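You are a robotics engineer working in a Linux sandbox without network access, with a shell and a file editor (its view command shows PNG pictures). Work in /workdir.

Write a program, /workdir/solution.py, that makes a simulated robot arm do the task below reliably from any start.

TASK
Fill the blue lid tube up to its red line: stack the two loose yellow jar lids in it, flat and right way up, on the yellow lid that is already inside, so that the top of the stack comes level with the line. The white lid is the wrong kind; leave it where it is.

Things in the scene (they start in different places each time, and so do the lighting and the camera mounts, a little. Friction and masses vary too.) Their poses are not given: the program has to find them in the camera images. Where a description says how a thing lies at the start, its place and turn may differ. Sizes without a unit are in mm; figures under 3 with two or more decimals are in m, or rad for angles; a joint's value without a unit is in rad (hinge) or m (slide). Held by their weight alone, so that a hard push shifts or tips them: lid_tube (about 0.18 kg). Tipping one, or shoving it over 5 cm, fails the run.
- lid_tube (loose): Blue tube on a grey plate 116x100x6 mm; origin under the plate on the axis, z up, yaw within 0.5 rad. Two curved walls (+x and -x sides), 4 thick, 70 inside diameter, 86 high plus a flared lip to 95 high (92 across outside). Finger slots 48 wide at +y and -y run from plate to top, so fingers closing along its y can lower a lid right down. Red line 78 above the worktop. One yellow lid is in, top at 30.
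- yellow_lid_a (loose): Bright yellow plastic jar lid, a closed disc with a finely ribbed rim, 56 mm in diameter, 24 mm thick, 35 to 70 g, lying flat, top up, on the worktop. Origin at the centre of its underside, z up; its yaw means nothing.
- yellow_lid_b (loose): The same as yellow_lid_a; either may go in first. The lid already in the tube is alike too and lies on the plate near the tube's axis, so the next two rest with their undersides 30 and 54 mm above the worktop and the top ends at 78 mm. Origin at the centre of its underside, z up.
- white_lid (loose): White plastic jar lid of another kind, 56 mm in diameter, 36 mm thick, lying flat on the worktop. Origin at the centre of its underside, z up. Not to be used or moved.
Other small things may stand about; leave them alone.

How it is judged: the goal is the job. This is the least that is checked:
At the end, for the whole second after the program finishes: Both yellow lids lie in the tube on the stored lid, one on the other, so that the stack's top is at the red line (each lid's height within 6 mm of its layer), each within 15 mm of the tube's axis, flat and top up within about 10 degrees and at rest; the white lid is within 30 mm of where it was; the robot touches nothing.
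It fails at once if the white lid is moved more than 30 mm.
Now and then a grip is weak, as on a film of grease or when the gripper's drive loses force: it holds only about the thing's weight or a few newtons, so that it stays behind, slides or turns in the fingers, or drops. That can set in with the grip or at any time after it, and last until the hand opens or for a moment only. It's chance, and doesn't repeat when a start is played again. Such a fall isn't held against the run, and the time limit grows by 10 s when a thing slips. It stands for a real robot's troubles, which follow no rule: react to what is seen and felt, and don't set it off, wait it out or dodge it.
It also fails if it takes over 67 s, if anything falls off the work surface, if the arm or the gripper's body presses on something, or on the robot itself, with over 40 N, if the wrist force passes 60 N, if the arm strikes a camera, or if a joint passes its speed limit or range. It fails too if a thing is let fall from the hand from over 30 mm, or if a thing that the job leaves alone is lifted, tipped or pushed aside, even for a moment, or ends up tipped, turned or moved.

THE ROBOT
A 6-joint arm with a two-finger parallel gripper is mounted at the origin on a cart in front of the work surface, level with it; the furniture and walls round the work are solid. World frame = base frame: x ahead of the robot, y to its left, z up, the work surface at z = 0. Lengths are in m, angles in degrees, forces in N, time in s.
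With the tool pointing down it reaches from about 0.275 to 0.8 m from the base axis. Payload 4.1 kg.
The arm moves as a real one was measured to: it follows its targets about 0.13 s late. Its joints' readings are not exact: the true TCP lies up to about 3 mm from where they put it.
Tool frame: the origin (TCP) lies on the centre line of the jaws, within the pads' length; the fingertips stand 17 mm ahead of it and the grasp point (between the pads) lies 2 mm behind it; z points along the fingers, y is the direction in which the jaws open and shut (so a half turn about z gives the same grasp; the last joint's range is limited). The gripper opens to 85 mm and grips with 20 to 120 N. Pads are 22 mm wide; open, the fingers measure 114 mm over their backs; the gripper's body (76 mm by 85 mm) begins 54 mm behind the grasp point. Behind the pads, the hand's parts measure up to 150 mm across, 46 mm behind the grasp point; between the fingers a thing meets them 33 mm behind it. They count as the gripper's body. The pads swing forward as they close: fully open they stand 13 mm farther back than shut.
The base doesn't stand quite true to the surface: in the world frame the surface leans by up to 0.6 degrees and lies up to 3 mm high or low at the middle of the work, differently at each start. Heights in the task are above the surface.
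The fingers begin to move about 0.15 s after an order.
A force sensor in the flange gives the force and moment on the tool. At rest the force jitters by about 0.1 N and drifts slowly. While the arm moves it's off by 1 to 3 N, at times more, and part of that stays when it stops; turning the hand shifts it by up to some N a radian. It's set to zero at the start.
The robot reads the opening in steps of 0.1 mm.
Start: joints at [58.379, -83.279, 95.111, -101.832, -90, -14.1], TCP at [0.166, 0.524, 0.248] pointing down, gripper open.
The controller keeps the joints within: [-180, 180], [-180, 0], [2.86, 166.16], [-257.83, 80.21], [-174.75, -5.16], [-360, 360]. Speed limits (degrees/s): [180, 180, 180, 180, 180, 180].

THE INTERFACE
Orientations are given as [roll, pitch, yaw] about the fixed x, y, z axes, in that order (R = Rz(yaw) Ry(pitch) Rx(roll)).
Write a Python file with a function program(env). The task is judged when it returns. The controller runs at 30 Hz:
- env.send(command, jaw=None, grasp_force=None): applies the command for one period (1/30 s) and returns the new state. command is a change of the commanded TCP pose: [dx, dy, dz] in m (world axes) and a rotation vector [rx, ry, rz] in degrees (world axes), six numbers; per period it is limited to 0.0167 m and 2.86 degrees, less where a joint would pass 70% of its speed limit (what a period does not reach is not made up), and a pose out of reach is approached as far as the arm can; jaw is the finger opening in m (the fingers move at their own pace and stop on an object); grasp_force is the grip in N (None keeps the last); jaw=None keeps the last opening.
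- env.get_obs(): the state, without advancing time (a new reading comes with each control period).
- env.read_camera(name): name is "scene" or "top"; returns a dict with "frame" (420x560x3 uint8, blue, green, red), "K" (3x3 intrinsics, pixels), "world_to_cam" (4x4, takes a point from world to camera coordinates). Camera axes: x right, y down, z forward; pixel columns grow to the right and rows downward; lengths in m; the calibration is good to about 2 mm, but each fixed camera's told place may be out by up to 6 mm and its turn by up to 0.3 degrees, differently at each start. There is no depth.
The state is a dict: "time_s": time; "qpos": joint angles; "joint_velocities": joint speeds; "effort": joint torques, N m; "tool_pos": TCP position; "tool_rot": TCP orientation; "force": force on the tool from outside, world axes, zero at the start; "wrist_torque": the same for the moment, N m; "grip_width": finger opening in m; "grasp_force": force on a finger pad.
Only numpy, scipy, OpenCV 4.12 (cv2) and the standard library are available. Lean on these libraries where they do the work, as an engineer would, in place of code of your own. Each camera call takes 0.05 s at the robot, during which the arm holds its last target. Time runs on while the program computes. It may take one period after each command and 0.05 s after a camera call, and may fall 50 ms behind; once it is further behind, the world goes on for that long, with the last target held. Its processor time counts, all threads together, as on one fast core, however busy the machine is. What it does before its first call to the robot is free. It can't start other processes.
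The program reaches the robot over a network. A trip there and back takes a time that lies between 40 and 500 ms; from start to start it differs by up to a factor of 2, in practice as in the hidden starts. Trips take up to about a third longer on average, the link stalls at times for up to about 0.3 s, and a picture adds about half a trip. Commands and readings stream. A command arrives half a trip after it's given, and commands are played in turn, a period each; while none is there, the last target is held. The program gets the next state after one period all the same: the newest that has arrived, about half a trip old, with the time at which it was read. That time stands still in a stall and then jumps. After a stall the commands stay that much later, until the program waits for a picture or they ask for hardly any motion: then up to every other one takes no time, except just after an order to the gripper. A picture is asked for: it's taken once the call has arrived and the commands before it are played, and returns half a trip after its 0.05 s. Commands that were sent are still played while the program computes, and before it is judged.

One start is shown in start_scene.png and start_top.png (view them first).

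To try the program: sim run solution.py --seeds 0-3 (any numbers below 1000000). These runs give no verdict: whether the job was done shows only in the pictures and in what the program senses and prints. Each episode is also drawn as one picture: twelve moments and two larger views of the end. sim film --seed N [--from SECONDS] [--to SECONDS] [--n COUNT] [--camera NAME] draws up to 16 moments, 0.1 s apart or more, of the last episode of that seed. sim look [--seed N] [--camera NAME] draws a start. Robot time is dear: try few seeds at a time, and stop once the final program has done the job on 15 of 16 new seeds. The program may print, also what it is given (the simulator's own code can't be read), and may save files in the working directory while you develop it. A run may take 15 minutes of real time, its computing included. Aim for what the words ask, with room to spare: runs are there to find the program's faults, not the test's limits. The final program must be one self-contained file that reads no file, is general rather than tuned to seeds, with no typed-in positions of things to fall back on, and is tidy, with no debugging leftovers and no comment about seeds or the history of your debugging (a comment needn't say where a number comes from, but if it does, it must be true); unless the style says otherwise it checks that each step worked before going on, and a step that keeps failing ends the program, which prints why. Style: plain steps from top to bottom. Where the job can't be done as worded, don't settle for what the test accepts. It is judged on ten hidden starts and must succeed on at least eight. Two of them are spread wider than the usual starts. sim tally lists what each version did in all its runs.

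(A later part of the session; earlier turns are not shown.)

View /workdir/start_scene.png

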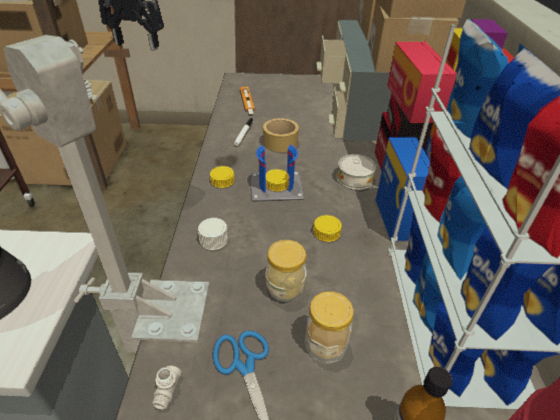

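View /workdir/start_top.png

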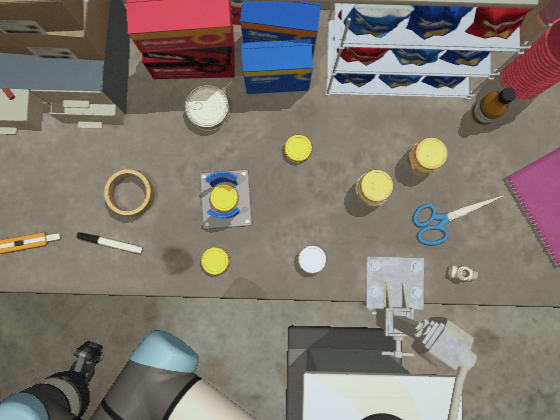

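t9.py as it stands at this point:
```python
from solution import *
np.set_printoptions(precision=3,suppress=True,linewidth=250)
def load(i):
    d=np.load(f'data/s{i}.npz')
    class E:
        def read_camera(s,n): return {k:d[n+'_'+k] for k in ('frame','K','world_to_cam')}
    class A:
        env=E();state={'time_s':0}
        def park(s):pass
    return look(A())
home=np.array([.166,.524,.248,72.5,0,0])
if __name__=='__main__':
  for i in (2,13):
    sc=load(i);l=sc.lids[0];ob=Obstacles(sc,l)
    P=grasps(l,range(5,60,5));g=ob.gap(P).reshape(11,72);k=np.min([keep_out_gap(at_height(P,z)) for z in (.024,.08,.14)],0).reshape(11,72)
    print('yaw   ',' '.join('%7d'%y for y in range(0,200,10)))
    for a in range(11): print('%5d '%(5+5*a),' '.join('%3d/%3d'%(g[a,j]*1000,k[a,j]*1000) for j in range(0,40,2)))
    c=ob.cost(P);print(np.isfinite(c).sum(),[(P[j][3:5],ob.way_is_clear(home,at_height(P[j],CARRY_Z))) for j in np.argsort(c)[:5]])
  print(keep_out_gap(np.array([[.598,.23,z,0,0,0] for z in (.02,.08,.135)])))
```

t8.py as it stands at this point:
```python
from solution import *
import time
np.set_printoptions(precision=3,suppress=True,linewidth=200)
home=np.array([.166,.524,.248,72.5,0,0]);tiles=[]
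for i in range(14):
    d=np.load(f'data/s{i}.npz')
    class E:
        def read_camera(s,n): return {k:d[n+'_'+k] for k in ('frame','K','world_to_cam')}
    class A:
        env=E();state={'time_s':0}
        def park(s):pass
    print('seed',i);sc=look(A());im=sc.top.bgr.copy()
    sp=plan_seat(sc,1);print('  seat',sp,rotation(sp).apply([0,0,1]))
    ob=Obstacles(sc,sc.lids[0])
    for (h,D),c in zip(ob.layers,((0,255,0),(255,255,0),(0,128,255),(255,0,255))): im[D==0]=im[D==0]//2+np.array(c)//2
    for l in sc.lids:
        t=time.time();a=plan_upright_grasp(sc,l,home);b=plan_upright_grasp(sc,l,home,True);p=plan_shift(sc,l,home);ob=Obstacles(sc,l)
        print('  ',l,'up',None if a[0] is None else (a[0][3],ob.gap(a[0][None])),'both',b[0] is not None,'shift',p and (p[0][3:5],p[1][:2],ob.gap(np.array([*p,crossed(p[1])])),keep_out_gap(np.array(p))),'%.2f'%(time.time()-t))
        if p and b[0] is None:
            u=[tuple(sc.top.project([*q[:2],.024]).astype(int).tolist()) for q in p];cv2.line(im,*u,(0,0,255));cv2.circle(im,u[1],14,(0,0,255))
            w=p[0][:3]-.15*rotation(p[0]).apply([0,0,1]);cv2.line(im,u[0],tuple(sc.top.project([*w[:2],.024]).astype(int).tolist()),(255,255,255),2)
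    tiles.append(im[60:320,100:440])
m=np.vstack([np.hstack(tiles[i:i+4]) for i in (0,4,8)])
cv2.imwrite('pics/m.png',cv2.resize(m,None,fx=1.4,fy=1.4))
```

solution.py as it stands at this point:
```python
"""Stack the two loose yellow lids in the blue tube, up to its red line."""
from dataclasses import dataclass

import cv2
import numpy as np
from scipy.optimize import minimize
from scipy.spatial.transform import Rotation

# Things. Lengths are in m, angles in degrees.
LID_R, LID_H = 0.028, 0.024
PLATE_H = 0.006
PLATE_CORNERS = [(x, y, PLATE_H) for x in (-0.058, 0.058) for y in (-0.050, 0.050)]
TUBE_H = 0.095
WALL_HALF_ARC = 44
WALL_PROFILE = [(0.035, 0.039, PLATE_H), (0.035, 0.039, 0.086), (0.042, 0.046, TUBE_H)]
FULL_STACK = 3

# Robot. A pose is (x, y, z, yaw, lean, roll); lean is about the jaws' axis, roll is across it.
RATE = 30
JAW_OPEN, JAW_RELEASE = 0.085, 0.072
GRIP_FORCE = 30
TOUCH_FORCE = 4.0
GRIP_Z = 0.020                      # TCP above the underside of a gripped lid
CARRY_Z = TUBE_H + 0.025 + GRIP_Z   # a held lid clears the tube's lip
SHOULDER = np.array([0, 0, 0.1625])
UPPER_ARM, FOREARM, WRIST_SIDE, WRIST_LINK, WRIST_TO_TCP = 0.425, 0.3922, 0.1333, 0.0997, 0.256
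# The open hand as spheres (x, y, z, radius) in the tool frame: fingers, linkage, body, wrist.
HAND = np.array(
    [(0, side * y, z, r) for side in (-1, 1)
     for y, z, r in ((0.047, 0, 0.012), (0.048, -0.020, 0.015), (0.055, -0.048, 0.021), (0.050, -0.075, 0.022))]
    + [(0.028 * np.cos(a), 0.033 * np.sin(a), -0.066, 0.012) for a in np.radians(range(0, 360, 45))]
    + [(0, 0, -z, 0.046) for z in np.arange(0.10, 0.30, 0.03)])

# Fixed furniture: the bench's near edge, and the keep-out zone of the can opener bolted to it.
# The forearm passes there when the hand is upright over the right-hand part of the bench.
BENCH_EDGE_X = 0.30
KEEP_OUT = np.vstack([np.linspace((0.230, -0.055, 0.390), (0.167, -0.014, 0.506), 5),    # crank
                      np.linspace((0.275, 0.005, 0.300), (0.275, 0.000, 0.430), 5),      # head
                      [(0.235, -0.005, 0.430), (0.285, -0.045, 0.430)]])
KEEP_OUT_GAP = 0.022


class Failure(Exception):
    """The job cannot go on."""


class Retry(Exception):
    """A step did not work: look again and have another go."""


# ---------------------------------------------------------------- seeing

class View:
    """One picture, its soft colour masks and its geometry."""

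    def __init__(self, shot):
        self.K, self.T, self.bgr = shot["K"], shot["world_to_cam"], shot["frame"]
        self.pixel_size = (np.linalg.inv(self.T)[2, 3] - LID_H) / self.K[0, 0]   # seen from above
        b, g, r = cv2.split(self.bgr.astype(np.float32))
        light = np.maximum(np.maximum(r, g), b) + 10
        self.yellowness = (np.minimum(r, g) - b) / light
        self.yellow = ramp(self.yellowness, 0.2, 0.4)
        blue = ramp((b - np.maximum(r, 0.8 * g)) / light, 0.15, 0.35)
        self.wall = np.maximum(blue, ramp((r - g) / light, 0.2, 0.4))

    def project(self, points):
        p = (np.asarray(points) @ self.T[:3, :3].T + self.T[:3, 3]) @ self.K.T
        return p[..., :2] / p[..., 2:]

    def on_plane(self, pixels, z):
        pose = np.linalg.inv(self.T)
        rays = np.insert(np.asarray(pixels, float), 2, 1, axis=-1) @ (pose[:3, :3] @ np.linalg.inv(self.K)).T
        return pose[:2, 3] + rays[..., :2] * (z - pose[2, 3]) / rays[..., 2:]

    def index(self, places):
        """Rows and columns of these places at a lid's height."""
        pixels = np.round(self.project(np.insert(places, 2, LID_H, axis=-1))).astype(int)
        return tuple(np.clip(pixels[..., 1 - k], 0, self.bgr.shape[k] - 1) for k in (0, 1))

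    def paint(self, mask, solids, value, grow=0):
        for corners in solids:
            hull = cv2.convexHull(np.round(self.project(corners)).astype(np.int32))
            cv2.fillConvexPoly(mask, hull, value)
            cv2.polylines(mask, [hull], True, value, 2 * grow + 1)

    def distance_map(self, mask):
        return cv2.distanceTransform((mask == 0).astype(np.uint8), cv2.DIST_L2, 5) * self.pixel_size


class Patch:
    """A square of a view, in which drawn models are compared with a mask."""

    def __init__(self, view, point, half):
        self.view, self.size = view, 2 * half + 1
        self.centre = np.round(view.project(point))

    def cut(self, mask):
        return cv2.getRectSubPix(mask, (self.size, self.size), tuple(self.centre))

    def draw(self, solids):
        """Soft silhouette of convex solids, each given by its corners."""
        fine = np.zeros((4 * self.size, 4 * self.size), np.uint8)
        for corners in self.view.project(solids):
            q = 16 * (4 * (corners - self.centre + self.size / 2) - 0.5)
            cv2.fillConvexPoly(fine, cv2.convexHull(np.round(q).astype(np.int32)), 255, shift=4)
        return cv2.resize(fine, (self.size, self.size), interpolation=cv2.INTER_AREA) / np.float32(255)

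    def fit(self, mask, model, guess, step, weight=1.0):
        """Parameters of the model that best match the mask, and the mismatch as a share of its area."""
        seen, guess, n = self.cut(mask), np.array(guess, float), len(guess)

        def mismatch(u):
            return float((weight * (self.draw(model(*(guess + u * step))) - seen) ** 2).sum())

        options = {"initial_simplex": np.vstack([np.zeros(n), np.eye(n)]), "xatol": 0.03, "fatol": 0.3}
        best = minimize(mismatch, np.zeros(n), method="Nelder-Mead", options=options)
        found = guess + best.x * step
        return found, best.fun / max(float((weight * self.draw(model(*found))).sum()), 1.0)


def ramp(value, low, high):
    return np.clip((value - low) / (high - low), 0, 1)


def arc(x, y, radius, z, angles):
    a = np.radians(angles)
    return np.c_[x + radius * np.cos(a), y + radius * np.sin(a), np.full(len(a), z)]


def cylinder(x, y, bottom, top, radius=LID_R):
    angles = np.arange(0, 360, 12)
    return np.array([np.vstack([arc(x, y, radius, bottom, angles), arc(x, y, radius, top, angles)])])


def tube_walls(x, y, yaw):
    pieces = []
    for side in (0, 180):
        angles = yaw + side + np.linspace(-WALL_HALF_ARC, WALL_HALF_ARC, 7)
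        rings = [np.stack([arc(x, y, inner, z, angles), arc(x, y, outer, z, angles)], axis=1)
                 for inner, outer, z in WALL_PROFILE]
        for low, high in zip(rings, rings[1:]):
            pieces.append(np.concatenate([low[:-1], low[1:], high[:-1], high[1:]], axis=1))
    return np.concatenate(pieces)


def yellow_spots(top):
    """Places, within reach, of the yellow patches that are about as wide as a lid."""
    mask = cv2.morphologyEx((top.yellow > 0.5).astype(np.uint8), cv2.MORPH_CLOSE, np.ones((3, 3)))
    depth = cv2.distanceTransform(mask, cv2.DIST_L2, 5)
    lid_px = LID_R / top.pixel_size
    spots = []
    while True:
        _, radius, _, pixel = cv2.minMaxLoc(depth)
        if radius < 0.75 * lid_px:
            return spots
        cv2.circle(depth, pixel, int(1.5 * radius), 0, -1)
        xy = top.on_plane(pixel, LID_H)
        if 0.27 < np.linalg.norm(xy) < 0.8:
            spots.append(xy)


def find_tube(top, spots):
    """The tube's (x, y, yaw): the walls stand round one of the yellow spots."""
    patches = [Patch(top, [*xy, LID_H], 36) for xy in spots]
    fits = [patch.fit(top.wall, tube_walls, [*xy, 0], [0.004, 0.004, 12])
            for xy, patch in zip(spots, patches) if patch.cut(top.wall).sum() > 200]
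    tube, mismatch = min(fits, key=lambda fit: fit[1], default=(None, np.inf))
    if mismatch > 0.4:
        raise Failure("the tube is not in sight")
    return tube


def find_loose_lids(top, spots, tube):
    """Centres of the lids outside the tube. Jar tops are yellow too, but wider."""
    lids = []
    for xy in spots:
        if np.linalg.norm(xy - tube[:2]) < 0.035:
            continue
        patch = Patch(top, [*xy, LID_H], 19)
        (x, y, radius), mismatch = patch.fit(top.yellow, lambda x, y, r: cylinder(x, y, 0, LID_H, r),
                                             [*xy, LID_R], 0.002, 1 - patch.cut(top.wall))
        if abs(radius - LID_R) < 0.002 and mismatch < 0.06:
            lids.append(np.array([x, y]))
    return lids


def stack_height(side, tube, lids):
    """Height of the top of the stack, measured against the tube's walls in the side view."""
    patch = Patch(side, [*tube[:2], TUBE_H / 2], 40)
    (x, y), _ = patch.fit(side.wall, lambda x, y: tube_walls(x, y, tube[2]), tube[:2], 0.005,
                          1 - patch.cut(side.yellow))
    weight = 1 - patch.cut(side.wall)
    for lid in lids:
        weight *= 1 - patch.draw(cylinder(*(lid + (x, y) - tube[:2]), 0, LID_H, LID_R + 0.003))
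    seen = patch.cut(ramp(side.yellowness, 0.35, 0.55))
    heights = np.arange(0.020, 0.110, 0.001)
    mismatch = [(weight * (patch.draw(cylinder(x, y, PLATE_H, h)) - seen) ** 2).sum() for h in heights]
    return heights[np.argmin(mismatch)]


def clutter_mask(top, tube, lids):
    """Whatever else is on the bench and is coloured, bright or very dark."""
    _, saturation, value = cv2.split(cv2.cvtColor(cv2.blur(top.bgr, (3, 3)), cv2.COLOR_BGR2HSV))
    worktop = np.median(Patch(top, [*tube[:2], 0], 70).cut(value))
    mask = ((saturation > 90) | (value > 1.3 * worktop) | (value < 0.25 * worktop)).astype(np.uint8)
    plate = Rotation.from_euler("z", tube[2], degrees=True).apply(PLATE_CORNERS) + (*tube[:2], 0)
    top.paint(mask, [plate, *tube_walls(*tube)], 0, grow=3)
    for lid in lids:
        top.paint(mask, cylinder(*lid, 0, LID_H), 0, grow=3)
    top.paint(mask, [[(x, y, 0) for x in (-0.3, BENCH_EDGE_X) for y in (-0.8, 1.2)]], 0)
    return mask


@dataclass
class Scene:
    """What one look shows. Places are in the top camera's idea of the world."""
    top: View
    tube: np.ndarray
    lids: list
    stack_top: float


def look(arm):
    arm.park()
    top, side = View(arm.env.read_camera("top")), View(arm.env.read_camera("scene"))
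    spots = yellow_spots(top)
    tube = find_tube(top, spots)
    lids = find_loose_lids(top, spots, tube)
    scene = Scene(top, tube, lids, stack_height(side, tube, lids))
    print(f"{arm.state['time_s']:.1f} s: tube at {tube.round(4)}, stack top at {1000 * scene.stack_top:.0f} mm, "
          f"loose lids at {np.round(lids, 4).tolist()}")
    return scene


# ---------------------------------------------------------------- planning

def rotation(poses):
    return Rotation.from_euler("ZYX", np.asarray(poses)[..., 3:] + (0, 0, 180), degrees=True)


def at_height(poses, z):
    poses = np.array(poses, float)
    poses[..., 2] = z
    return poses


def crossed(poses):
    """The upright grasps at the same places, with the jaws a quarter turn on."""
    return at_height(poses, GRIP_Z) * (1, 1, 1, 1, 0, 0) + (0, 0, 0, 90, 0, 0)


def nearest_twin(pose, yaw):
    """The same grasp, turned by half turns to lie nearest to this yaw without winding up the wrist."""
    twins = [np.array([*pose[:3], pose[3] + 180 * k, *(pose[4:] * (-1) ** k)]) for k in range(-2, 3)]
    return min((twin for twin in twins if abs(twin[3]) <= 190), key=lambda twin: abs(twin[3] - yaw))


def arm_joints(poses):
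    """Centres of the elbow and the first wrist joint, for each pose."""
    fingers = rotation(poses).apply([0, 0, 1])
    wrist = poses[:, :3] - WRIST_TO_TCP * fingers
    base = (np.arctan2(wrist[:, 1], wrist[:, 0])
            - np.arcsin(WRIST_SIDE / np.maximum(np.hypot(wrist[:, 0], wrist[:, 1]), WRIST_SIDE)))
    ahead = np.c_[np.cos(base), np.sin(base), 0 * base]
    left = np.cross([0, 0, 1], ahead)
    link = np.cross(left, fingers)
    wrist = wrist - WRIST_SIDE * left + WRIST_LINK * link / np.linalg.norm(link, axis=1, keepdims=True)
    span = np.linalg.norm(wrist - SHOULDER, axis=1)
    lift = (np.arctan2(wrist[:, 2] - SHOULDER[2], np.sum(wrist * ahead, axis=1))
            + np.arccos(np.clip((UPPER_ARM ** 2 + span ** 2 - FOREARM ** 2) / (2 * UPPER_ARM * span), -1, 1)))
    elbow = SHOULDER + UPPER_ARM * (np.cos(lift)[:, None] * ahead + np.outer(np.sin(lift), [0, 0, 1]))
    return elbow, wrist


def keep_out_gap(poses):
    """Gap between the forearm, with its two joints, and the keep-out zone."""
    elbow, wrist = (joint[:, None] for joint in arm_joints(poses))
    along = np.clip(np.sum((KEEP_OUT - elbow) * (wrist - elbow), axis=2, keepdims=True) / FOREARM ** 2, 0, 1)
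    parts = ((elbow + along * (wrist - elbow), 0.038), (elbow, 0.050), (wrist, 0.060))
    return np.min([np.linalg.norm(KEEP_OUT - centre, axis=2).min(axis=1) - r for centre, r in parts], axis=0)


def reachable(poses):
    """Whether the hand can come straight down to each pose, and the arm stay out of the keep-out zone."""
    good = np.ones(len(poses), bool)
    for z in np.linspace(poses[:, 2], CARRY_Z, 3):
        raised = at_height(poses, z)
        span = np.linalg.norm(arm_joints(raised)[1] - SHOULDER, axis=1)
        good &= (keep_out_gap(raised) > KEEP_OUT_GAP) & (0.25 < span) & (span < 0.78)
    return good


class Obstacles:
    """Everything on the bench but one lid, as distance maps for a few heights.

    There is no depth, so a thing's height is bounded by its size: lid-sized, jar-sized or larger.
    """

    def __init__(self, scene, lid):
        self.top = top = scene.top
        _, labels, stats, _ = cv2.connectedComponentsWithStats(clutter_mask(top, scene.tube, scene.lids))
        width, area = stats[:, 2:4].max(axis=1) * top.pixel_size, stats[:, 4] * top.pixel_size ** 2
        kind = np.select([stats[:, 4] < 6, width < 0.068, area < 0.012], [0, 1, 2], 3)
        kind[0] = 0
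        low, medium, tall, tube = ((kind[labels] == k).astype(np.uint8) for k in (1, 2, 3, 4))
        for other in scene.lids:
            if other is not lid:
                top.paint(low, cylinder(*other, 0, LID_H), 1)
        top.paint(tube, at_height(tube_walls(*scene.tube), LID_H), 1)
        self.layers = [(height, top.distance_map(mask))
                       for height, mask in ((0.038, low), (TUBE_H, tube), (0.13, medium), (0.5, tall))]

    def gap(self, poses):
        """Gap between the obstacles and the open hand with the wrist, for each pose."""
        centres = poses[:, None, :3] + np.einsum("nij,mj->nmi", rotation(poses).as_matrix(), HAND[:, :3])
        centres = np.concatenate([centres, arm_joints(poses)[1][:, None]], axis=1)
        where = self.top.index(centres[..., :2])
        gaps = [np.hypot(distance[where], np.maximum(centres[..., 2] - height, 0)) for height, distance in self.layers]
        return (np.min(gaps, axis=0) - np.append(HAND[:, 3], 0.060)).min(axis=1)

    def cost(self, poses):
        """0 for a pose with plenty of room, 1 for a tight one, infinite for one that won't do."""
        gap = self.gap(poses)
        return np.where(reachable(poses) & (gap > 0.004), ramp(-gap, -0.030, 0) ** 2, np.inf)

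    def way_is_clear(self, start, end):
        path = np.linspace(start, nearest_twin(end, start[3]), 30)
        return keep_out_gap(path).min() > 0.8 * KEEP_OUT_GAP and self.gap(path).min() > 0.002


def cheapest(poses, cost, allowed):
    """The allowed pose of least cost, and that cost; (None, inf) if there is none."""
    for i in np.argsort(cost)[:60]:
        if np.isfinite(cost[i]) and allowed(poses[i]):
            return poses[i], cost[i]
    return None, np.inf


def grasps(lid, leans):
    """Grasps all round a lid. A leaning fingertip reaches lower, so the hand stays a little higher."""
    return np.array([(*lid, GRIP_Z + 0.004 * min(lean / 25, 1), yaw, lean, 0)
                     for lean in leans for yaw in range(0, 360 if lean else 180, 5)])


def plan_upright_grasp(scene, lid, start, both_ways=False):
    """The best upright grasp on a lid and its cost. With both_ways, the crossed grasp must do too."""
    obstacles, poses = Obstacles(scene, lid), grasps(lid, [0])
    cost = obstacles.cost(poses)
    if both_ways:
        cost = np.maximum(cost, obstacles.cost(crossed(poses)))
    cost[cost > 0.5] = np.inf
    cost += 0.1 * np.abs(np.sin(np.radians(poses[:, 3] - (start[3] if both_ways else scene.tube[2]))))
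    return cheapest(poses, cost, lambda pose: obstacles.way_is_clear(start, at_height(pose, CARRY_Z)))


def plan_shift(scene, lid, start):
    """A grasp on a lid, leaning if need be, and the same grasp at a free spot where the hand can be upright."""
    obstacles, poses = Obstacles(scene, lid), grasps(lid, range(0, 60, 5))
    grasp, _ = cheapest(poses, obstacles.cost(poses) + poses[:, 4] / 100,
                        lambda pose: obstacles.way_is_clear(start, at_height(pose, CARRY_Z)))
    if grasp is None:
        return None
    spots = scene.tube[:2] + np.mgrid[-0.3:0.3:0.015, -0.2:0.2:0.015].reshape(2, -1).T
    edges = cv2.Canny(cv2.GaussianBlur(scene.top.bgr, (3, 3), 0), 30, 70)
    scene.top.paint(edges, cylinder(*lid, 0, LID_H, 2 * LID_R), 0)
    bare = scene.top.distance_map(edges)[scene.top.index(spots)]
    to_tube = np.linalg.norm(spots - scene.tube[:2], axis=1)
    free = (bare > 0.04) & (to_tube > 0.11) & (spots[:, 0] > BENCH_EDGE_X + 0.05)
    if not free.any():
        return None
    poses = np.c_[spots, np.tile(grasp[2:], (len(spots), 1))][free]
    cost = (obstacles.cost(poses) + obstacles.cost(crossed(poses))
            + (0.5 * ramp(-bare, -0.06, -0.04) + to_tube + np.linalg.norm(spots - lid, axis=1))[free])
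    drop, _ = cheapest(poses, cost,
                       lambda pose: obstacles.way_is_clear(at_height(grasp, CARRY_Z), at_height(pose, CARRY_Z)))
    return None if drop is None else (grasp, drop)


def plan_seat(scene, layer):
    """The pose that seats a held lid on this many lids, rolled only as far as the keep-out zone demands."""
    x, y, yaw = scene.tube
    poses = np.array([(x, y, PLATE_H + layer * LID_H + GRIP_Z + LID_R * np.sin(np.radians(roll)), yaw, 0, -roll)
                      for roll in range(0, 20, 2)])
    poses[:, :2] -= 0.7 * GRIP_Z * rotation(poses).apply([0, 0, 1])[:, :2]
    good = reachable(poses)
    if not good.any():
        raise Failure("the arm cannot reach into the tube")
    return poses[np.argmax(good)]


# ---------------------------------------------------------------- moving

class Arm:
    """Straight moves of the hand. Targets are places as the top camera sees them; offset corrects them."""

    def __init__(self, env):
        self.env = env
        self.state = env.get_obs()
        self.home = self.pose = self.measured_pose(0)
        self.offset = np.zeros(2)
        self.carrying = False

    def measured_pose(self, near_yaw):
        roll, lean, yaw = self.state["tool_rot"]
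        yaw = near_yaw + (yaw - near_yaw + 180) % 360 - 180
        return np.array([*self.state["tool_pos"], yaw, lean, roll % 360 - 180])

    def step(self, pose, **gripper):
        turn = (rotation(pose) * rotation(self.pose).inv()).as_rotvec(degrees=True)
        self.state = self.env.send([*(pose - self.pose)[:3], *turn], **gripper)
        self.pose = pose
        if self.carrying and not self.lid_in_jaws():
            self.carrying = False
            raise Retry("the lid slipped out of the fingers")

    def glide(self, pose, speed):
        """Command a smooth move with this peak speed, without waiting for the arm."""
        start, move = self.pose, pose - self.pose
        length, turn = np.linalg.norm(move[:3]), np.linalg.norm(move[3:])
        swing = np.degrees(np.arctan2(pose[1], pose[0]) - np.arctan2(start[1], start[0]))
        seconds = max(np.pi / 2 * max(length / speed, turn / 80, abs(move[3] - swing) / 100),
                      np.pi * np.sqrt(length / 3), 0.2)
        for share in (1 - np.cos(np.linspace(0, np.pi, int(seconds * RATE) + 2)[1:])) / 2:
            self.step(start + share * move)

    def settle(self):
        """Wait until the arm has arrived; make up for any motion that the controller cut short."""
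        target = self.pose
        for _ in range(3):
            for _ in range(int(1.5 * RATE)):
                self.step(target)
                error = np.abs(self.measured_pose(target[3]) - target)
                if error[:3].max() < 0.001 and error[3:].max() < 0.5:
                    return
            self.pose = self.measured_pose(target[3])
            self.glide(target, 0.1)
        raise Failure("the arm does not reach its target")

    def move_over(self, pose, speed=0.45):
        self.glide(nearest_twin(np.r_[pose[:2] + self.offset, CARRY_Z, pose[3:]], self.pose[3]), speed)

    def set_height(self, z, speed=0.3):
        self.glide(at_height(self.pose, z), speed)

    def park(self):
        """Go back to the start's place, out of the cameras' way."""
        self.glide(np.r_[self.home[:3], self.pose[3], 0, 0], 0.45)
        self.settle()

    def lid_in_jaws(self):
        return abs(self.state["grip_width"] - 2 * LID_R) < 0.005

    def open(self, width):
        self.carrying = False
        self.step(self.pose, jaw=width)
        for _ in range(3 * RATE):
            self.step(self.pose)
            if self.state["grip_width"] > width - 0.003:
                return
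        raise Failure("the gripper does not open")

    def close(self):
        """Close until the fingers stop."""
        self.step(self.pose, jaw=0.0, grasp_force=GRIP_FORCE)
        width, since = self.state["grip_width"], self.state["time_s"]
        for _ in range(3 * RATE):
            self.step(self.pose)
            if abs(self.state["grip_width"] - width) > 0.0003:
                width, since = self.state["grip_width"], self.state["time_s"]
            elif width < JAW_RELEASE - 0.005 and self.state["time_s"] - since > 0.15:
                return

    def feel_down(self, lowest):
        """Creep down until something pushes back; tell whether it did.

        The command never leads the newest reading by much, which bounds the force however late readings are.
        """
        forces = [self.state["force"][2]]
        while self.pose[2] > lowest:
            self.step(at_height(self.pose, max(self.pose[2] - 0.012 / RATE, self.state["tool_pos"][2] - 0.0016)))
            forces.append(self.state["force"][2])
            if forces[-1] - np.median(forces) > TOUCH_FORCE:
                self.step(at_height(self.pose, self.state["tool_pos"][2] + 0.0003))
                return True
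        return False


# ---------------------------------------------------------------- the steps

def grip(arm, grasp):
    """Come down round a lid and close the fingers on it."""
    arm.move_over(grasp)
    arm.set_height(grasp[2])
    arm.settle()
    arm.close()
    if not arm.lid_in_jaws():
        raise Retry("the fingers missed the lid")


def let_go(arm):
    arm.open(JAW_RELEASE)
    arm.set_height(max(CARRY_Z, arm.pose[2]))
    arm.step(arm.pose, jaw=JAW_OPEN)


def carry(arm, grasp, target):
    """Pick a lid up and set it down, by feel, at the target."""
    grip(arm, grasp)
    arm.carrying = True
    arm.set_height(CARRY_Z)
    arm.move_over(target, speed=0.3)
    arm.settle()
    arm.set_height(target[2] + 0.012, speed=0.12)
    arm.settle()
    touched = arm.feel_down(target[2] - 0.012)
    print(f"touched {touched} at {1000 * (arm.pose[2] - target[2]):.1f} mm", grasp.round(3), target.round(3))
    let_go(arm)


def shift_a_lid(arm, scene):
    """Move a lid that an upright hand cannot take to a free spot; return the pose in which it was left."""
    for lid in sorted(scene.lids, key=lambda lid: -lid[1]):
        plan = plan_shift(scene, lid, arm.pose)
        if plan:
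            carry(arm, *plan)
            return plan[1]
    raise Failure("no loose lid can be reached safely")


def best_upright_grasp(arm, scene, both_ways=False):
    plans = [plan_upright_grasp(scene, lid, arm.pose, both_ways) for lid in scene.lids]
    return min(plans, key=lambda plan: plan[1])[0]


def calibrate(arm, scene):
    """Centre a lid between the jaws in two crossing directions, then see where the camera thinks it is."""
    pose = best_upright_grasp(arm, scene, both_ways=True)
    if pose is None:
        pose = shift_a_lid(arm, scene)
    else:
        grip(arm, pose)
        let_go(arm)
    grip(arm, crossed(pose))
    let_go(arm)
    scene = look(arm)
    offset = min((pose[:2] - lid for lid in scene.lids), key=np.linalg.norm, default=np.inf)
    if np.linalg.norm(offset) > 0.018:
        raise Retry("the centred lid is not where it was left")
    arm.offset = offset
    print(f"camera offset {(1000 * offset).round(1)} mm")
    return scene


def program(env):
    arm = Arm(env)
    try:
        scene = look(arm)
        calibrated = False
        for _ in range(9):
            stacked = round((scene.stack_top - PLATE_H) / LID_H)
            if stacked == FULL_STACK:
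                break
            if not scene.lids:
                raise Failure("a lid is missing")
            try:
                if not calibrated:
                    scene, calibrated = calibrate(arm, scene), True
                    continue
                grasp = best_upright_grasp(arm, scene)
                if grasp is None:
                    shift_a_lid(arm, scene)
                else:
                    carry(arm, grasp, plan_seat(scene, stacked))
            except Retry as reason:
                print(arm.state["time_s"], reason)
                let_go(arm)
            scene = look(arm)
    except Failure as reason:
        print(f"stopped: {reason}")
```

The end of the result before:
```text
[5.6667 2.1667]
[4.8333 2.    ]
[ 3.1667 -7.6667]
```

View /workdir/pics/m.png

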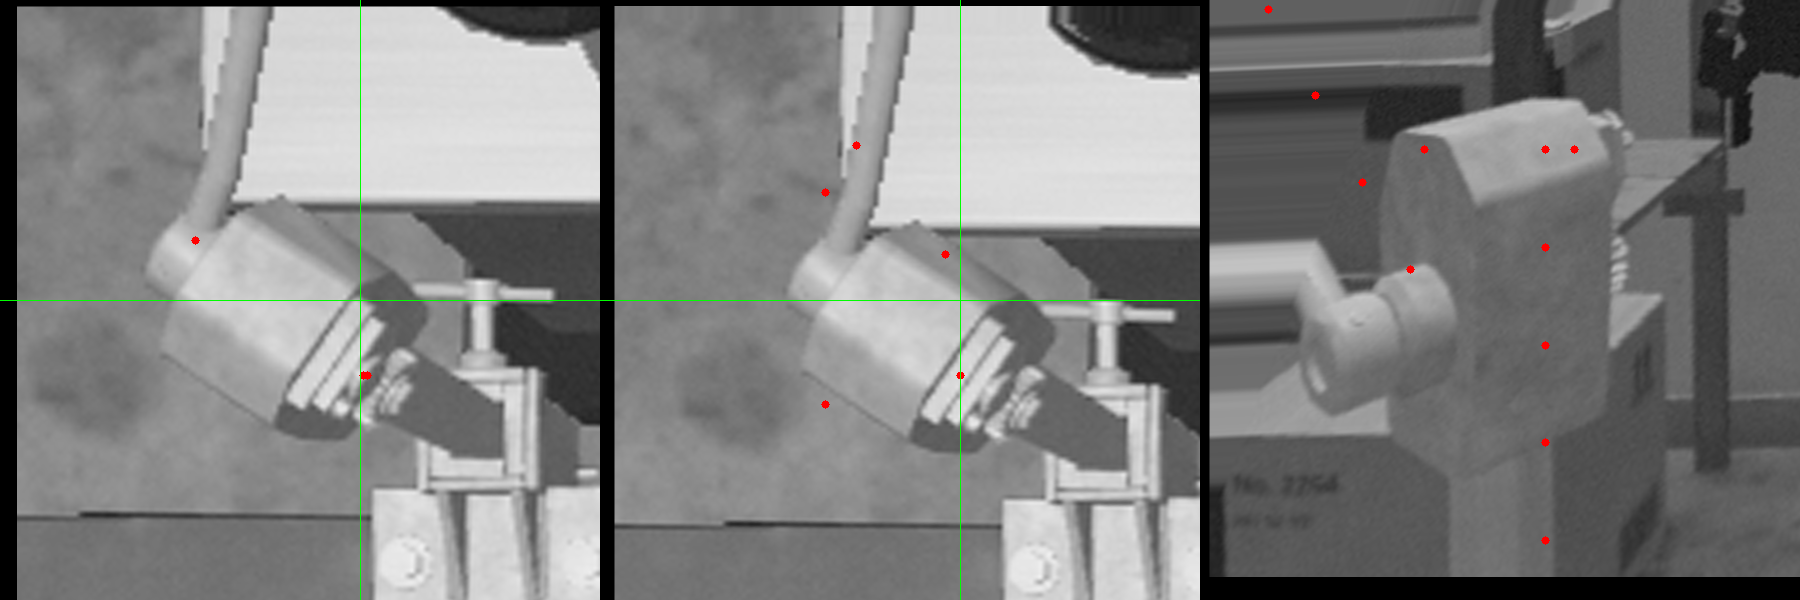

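```bash
cd /workdir; python3 - <<'E'
s=open('solution.py').read()
def rep(a,b):
    global s
    assert s.count(a)==1,(a,s.count(a)); s=s.replace(a,b)
def between(a,b,new):
    global s
    i=s.index(a);j=s.index(b,i);s=s[:i]+new+s[j:]
between("KEEP_OUT = ","\n\nclass Failure",'''KEEP_OUT = np.vstack([np.linspace((0.230, -0.050, 0.390), (0.167, -0.014, 0.506), 5),    # crank
                      np.linspace((0.255, 0.015, 0.330), (0.255, 0.012, 0.435), 4),      # head
                      np.linspace((0.280, 0.012, 0.330), (0.280, 0.000, 0.430), 4),
                      [(0.230, -0.020, 0.440), (0.275, -0.035, 0.440)],
                      np.linspace((0.260, 0.000, 0.100), (0.260, 0.000, 0.300), 5)])     # post
LEAST_KEEP_OUT_GAP, GOOD_KEEP_OUT_GAP = 0.014, 0.028
''')
between("def reachable","class Obstacles",'''def reach_gap(poses):
    """The least keep-out gap on the way straight down to each pose; negative if it is out of reach."""
    gaps = []
    for z in np.linspace(poses[:, 2], CARRY_Z, 3):
        raised = at_height(poses, z)
        span = np.linalg.norm(arm_joints(raised)[1] - SHOULDER, axis=1)
        gaps.append(np.where((0.25 < span) & (span < 0.78), keep_out_gap(raised), -1))
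    return np.min(gaps, axis=0)


def swung(pose, angle):
    """The pose after a turn of the robot's base."""
    return np.r_[Rotation.from_euler("z", angle, degrees=True).apply(pose[:3]), pose[3] + angle, pose[4:]]


def along(waypoints):
    return np.vstack([np.linspace(a, b, 30) for a, b in zip(waypoints, waypoints[1:])])


def route(start, end):
    """Waypoints from start to end: straight, or swung away from the keep-out zone. None if neither will do."""
    end = nearest_twin(end, start[3])
    needed = min(GOOD_KEEP_OUT_GAP, *keep_out_gap(np.array([start, end]))) - 0.003
    for via in ([], [swung(end, 15)], [swung(start, 15)], [swung(start, 15), swung(end, 15)]):
        if keep_out_gap(along([start, *via, end])).min() > needed:
            return [start, *via, end]
    return None


''')
between("        _, labels, stats","        kind[0] = 0",'''        mask = cv2.morphologyEx(clutter_mask(top, scene.tube, scene.lids), cv2.MORPH_CLOSE, np.ones((5, 5)))
        _, labels, stats, _ = cv2.connectedComponentsWithStats(mask)
        short, long = np.sort(stats[:, 2:4] * top.pixel_size).T
        kind = np.select([stats[:, 4] < 6, long < 0.068, short < 0.12], [0, 1, 2], 3)
''')
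between("    def cost(self","def cheapest",'''    def cost(self, poses):
        """0 for a pose with plenty of room, about 1 for a tight one, infinite for one that won't do."""
        hand, arm = self.gap(poses), reach_gap(poses)
        cost = ramp(-hand, -0.030, 0) ** 2 + ramp(-arm, -GOOD_KEEP_OUT_GAP, -0.010) ** 2
        return np.where((hand > 0.003) & (arm > LEAST_KEEP_OUT_GAP), cost, np.inf)

    def way_is_clear(self, start, pose):
        waypoints = route(start, at_height(pose, CARRY_Z))
        return waypoints is not None and self.gap(along(waypoints)).min() > 0.002


''')
s=s.replace("obstacles.way_is_clear(start, at_height(pose, CARRY_Z))","obstacles.way_is_clear(start, pose)")
between("    poses = np.c_[spots, np.tile","    return None if drop","""    spots, spot_cost = spots[free], (0.5 * ramp(-bare, -0.06, -0.04) + to_tube)[free]
    spot_cost += np.linalg.norm(spots - lid, axis=1)
    turns = (0, -45, 45, -90, 90)
    poses = np.vstack([np.c_[spots, np.tile(grasp[2:] + (0, turn, 0, 0), (len(spots), 1))] for turn in turns])
    upright = obstacles.cost(crossed(poses))
    cost = (obstacles.cost(poses) + np.where(upright < 0.25, 2 * upright, np.inf)
            + np.concatenate([spot_cost + abs(turn) / 400 for turn in turns]))
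    drop, _ = cheapest(poses, cost, lambda pose: obstacles.way_is_clear(at_height(grasp, CARRY_Z), pose))
""")
rep("good = reachable(poses)\n    if not good.any():\n        raise Failure(\"the arm cannot reach into the tube\")\n    return poses[np.argmax(good)]",
"gaps = reach_gap(poses)\n    best = np.argmax(np.minimum(gaps, LEAST_KEEP_OUT_GAP + 0.004))\n    if gaps[best] < LEAST_KEEP_OUT_GAP / 2:\n        raise Failure(\"the arm cannot reach into the tube\")\n    return poses[best]")
between("    def move_over","    def set_height",'''    def travel(self, pose, speed):
        waypoints = route(self.pose, pose)
        if waypoints is None:
            raise Failure("there is no way past the can opener")
        for waypoint in waypoints[1:]:
            self.glide(waypoint, speed)

    def move_over(self, pose, speed=0.45):
        self.travel(np.r_[pose[:2] + self.offset, CARRY_Z, pose[3:]], speed)

''')
rep("self.glide(np.r_[self.home[:3], self.pose[3], 0, 0], 0.45)","self.travel(np.r_[self.home[:3], self.pose[3], 0, 0], 0.45)")
rep("for k in range(-2, 3)]","for k in range(-3, 4)]")
open('solution.py','w').write(s)
E
sed -i 's/(p\[0\]\[3:5\],p\[1\]\[:2\]/(p[0][3:5],p[1][[0,1,3]],len(route(home,at_height(p[0],CARRY_Z)))/; s/keep_out_gap(np.array(p))/reach_gap(np.array(p))/' t8.py; python3 t8.py | sed 's/array//g;s/np.float64//g' | grep -v ' s: '
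```

```text
seed 0
  seat [  0.442   0.395   0.05  -28.059   0.      0.   ] [-0. -0. -1.]
   [0.603 0.229] up None both False shift (([70., 15.]), ([ 0.562,  0.3  , 70.   ]), 2, ([0.04 , 0.029, 0.042]), ([0.028, 0.045])) 0.14
   [0.391 0.243] up ((150.0), ([0.051])) both True shift (([110.,   5.]), ([  0.397,   0.27 , 110.   ]), 2, ([0.067, 0.04 , 0.038]), ([0.027, 0.035])) 0.13
seed 1
  seat [ 0.515  0.35   0.05  25.802  0.     0.   ] [ 0. -0. -1.]
   [0.508 0.181] up None both False shift (([90., 25.]), ([  0.38 ,   0.255, 135.   ]), 2, ([0.04 , 0.03 , 0.035]), ([0.029, 0.058])) 0.13
   [0.627 0.264] up ((25.0), ([0.027])) both True shift (([50.,  5.]), ([ 0.38,  0.27, 50.  ]), 2, ([0.019, 0.024, 0.032]), ([0.028, 0.033])) 0.13
seed 2
  seat [  0.583   0.261   0.051 -23.536   0.     -2.   ] [-0.014 -0.032 -0.999]
   [0.593 0.128] up None both False shift (([65., 30.]), ([ 0.358,  0.271, 65.   ]), 3, ([0.005, 0.032, 0.028]), ([0.021, 0.06 ])) 0.13
   [0.446 0.342] up ((155.0), ([0.062])) both True shift (([0., 0.]), ([0.448, 0.346, 0.   ]), 2, ([0.054, 0.057, 0.048]), ([0.045, 0.046])) 0.13
seed 3
  seat [0.478 0.351 0.05  5.058 0.    0.   ] [ 0. -0. -1.]
   [0.652 0.164] up None both False shift None 0.13
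   [0.516 0.187] up None both False shift (([100.,  20.]), ([  0.373,   0.256, 145.   ]), 2, ([0.048, 0.017, 0.02 ]), ([0.024, 0.051])) 0.14
seed 4
  seat [  0.479   0.277   0.05  -24.802   0.      0.   ] [-0. -0. -1.]
   [0.428 0.141] up None both False shift (([110.,  30.]), ([  0.524,   0.392, 200.   ]), 2, ([0.03 , 0.015, 0.035]), ([0.026, 0.052])) 0.14
   [0.389 0.387] up ((155.0), ([0.043])) both True shift (([0., 0.]), ([0.404, 0.392, 0.   ]), 2, ([0.034, 0.029, 0.05 ]), ([0.062, 0.062])) 0.14
seed 5
  seat [  0.477   0.347   0.05  -12.402   0.      0.   ] [-0. -0. -1.]
   [0.449 0.178] up None both False shift (([85., 25.]), ([ 0.582,  0.417, 85.   ]), 2, ([0.043, 0.007, 0.022]), ([0.031, 0.098])) 0.16
   [0.349 0.33 ] up ((170.0), ([0.042])) both True shift (([0., 0.]), ([0.357, 0.282, 0.   ]), 2, ([0.042, 0.046, 0.028]), ([0.051, 0.036])) 0.15
seed 6
  seat [ 0.513  0.247  0.051 -6.93   0.    -2.   ] [-0.004 -0.035 -0.999]
   [0.33  0.327] up ((175.0), ([0.098])) both True shift (([0., 0.]), ([0.363, 0.317, 0.   ]), 2, ([0.1  , 0.074, 0.05 ]), ([0.053, 0.046])) 0.14
   [0.631 0.213] up None both False shift (([55., 10.]), ([ 0.543,  0.377, 55.   ]), 3, ([0.01 , 0.03 , 0.036]), ([0.021, 0.063])) 0.14
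seed 7
  seat [  0.427   0.368   0.05  -15.325   0.      0.   ] [-0. -0. -1.]
   [0.386 0.26 ] up ((35.0), ([0.03])) both True shift (([70.,  0.]), ([ 0.367,  0.258, 25.   ]), 2, ([0.036, 0.037, 0.036]), ([0.025, 0.027])) 0.14
   [0.558 0.304] up ((165.0), ([0.049])) both True shift (([0., 0.]), ([0.532, 0.288, 0.   ]), 2, ([0.049, 0.041, 0.027]), ([0.028, 0.026])) 0.13
seed 8
  seat [ 0.399  0.401  0.05  16.513  0.     0.   ] [ 0. -0. -1.]
   [0.458 0.285] up ((30.0), ([0.03])) both True shift (([50.,  0.]), ([ 0.459,  0.291, 50.   ]), 2, ([0.035, 0.031, 0.031]), ([0.03 , 0.033])) 0.12
   [0.572 0.214] up None both False shift (([105.,  20.]), ([ 0.549,  0.291, 60.   ]), 2, ([0.047, 0.019, 0.032]), ([0.027, 0.05 ])) 0.12
seed 9
  seat [ 0.433  0.29   0.05  15.693  0.     0.   ] [ 0. -0. -1.]
   [0.373 0.395] up ((50.0), ([0.03])) both True shift (([105.,   0.]), ([ 0.373,  0.39 , 60.   ]), 2, ([0.045, 0.028, 0.035]), ([0.066, 0.065])) 0.12
   [0.583 0.254] up ((15.0), ([0.064])) both True shift (([120.,  10.]), ([ 0.538,  0.39 , 75.   ]), 2, ([0.041, 0.026, 0.023]), ([0.026, 0.068])) 0.13
seed 10
  seat [  0.554   0.375   0.05  -20.965   0.      0.   ] [-0. -0. -1.]
   [0.587 0.212] up None both False shift (([65., 20.]), ([ 0.449,  0.28 , 20.   ]), 2, ([0.04 , 0.029, 0.033]), ([0.028, 0.031])) 0.13
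   [0.488 0.153] up None both False shift (([70., 30.]), ([ 0.434,  0.28 , 25.   ]), 2, ([0.026, 0.019, 0.028]), ([0.024, 0.034])) 0.13
seed 11
  seat [  0.392   0.262   0.05  -27.117   0.      0.   ] [-0. -0. -1.]
   [0.342 0.39 ] up ((155.0), ([0.032])) both True shift (([60.,  0.]), ([ 0.452,  0.377, 60.   ]), 2, ([0.038, 0.052, 0.026]), ([0.07 , 0.053])) 0.13
   [0.503 0.138] up None both False shift (([90., 35.]), ([  0.482,   0.347, 135.   ]), 2, ([0.033, 0.028, 0.029]), ([0.029, 0.077])) 0.13
seed 12
  seat [  0.46    0.335   0.05  -19.123   0.      0.   ] [-0. -0. -1.]
   [0.469 0.169] up None both False shift (([90., 25.]), ([ 0.58 ,  0.405, 90.   ]), 2, ([0.041, 0.008, 0.02 ]), ([0.026, 0.094])) 0.14
   [0.354 0.26 ] up ((165.0), ([0.03])) both True shift (([0., 0.]), ([0.355, 0.255, 0.   ]), 2, ([0.044, 0.043, 0.042]), ([0.03 , 0.027])) 0.12
seed 13
  seat [  0.517   0.339   0.05  -13.997   0.      0.   ] [-0. -0. -1.]
   [0.615 0.099] up None both False shift None 0.12
   [0.376 0.293] up ((165.0), ([0.058])) both True shift (([0., 0.]), ([0.367, 0.289, 0.   ]), 2, ([0.058, 0.069, 0.038]), ([0.037, 0.037])) 0.12
```

```bash
cd /workdir; cat > t10.py <<'E'
from t9 import *
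import solution
oc=solution.cheapest
def ch(poses,cost,allowed):
    r=oc(poses,cost,allowed);print('    n',len(poses),'finite',np.isfinite(cost).sum(),r[0],r[1]);return r
solution.cheapest=ch
for i in (3,13):
    sc=load(i);plan_shift(sc,sc.lids[0],home)
tiles=[]
for i in (3,11,13,6):
    d=np.load(f'data/s{i}.npz');v=View({k:d['scene_'+k] for k in ('frame','K','world_to_cam')})
    _,s,val=cv2.split(cv2.cvtColor(cv2.blur(v.bgr,(3,3)),cv2.COLOR_BGR2HSV));w=np.median(val[150:260,200:360])
    m=(s>90)|(val>1.3*w);im=v.bgr.copy();im[m]=im[m]//2+np.array([127,0,127],np.uint8);tiles.append(im)
cv2.imwrite('pics/m.png',np.vstack([np.hstack(tiles[:2]),np.hstack(tiles[2:])]))
E
python3 t10.py
```

View /workdir/pics/m.png

```text
0.0 s: tube at [0.478 0.351 5.058], stack top at 28 mm, loose lids at [[0.6517, 0.1644], [0.5157, 0.1874]]
    n 828 finite 57 [  0.652   0.164   0.024 140.     45.      0.   ] 0.4803415082786314
    n 875 finite 0 None inf
0.0 s: tube at [  0.517   0.339 -13.997], stack top at 30 mm, loose lids at [[0.6146, 0.0988], [0.3757, 0.2934]]
    n 828 finite 41 [ 0.615  0.099  0.024 95.    45.     0.   ] 0.48640538345829837
    n 660 finite 0 None inf
```

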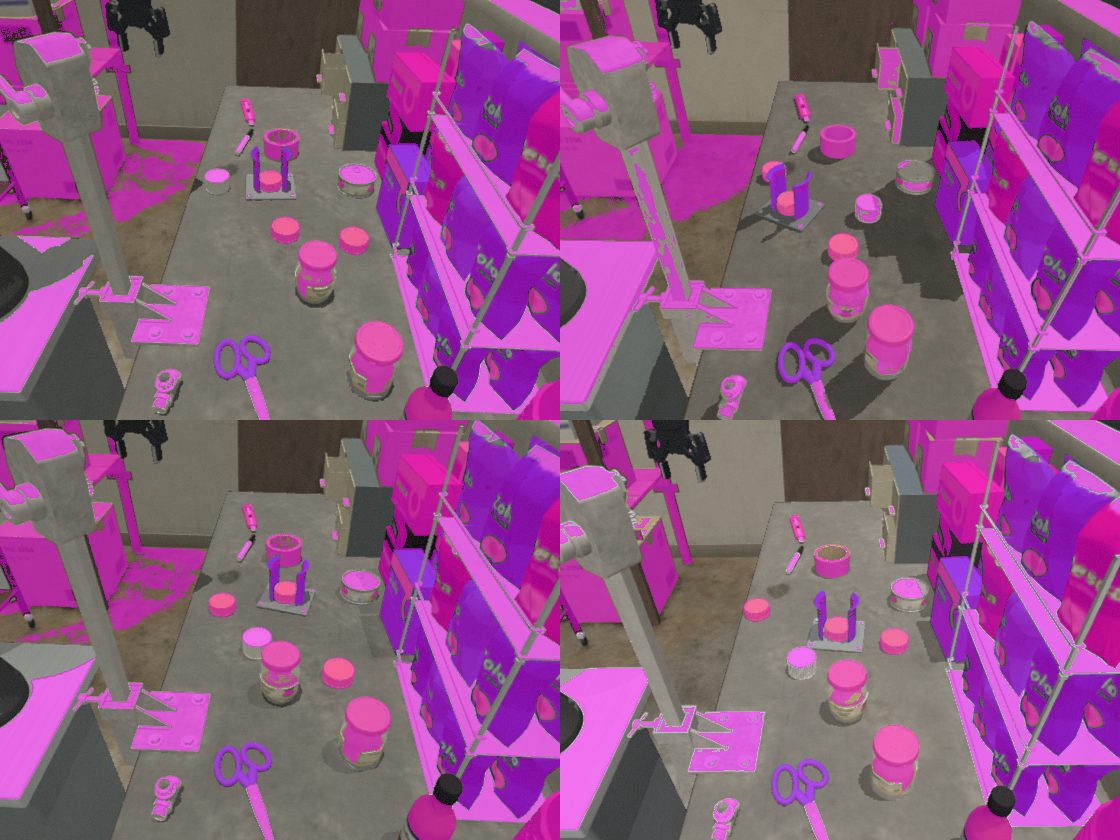

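```bash
cd /workdir; python3 - <<'E'
s=open('solution.py').read()
def rep(a,b):
    global s
    assert s.count(a)==1,(a,s.count(a)); s=s.replace(a,b)
def between(a,b,new):
    global s
    i=s.index(a);j=s.index(b,i);s=s[:i]+new+s[j:]
between("def clutter_mask","def look(",'''def not_worktop(view, tube):
    """Mask of whatever is coloured, bright or very dark, next to the worktop round the tube."""
    _, saturation, value = cv2.split(cv2.cvtColor(cv2.blur(view.bgr, (3, 3)), cv2.COLOR_BGR2HSV))
    worktop = np.median(Patch(view, [*tube[:2], 0], 70).cut(value))
    return ((saturation > 90) | (value > 1.3 * worktop) | (value < 0.25 * worktop)).astype(np.uint8)


def clutter_heights(top, side, tube, lids):
    """For each pixel of the top view, a bound on the height of what stands there, tube and yellow lids aside.

    The bound comes from a thing's size and from whether the side view shows bare worktop above it.
    """
    mask = not_worktop(top, tube)
    plate = Rotation.from_euler("z", tube[2], degrees=True).apply(PLATE_CORNERS) + (*tube[:2], 0)
    top.paint(mask, [plate, *tube_walls(*tube)], 0, grow=3)
    for lid in lids:
        top.paint(mask, cylinder(*lid, 0, LID_H), 0, grow=3)
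    top.paint(mask, [[(x, y, 0) for x in (-0.3, BENCH_EDGE_X) for y in (-0.8, 1.2)]], 0)
    count, labels, stats, _ = cv2.connectedComponentsWithStats(cv2.morphologyEx(mask, cv2.MORPH_CLOSE, np.ones((5, 5))))
    short, long = np.sort(stats[:, 2:4] * top.pixel_size).T
    rows, columns = np.nonzero(labels)
    above = not_worktop(side, tube)[side.index(top.on_plane(np.c_[columns, rows], 0.09), 0.09)]
    filled = np.bincount(labels[rows, columns], above, count) / stats[:, 4]
    heights = np.select([stats[:, 4] < 6, short > 0.12, long < 0.068, filled < 0.4], [0, BOX_H, FLAT_H, LOW_H], JAR_H)
    heights[0] = 0
    return heights[labels]


@dataclass
class Scene:
    """What one look shows. Places are in the top camera's idea of the world."""
    top: View
    tube: np.ndarray
    lids: list
    stack_top: float
    clutter: np.ndarray


''')
rep("stack_height(side, tube, lids))","stack_height(side, tube, lids), clutter_heights(top, side, tube, lids))")
rep("FULL_STACK = 3\n","FULL_STACK = 3\nFLAT_H, LOW_H, JAR_H, BOX_H = 0.038, 0.070, 0.130, 0.500   # height classes of other things\n")
between('    """Everything on the bench but','    def gap(','''    """Everything on the bench but one lid, as a distance map for each class of height."""

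    def __init__(self, scene, lid):
        self.top = top = scene.top
        masks = {height: (scene.clutter == height).astype(np.uint8) for height in (FLAT_H, LOW_H, TUBE_H, JAR_H, BOX_H)}
        top.paint(masks[TUBE_H], at_height(tube_walls(*scene.tube), LID_H), 1)
        for other in scene.lids:
            if other is not lid:
                top.paint(masks[FLAT_H], cylinder(*other, 0, LID_H), 1)
        self.layers = [(height, top.distance_map(mask)) for height, mask in masks.items()]

''')
rep('''def index(self, places):
        """Rows and columns of these places at a lid's height."""''','''def index(self, places, z=LID_H):
        """Rows and columns of these places at this height."""''')
rep("np.insert(places, 2, LID_H, axis=-1)","np.insert(places, 2, z, axis=-1)")
rep("turns = (0, -45, 45, -90, 90)","turns = range(-120, 121, 30)")
open('solution.py','w').write(s)
E
sed -i 's/((0,255,0),(255,255,0),(0,128,255),(255,0,255))/((0,255,0),(255,0,0),(255,255,0),(0,128,255),(255,0,255))/' t8.py; python3 t8.py | sed 's/array//g;s/np.float64//g' | grep 'shift None'
cat > mc.py <<'E'
from t9 import *
import io,contextlib,time
from multiprocessing import Pool
def job(i):
    rng=np.random.default_rng(i);out=[]
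    with contextlib.redirect_stdout(io.StringIO()): sc=load(i)
    D=sc.top.distance_map((sc.clutter>0).astype(np.uint8))
    while len(out)<40:
        l=rng.uniform((.33,.07),(.67,.27))
        if np.linalg.norm(l-sc.tube[:2])<.115 or D[sc.top.index(l)]<.065: continue
        sc.lids=[l];t=time.time()
        if plan_upright_grasp(sc,l,home)[0] is not None: out.append((i,*l,0,0,0,0));continue
        p=plan_shift(sc,l,home)
        if p is None: out.append((i,*l,-1,0,0,0));continue
        ob=Obstacles(sc,l)
        back=route(at_height(p[1],CARRY_Z),np.r_[home[:3],p[1][3],0,0]) is not None and route(at_height(p[0],CARRY_Z),np.r_[home[:3],p[0][3],0,0]) is not None
        out.append((i,*l,p[0][4]+.5 if back else -2,ob.gap(np.array(p)).min(),reach_gap(np.array(p)).min(),time.time()-t))
    return out
if __name__=='__main__':
    R=np.vstack(Pool(4).map(job,range(14)));print(len(R),'fail',(R[:,3]<0).sum());print(R[R[:,3]<0][:,:4])
    k=R[R[:,3]>0];print(np.percentile(k[:,3:],[0,10,50,90,100],axis=0))
E
OMP_NUM_THREADS=1 python3 mc.py
```

View /workdir/pics/m.png

```text
   [0.615 0.099] up None both False shift None 0.13
560 fail 6
[[ 2.     0.664  0.159 -1.   ]
 [ 3.     0.457  0.088 -1.   ]
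 [ 6.     0.559  0.136 -1.   ]
 [ 7.     0.612  0.101 -1.   ]
 [11.     0.413  0.141 -1.   ]
 [13.     0.612  0.086 -1.   ]]
[[ 5.5    0.003  0.015  0.098]
 [10.5    0.011  0.023  0.116]
 [30.5    0.023  0.027  0.126]
 [40.5    0.031  0.03   0.144]
 [55.5    0.044  0.036  0.238]]
```

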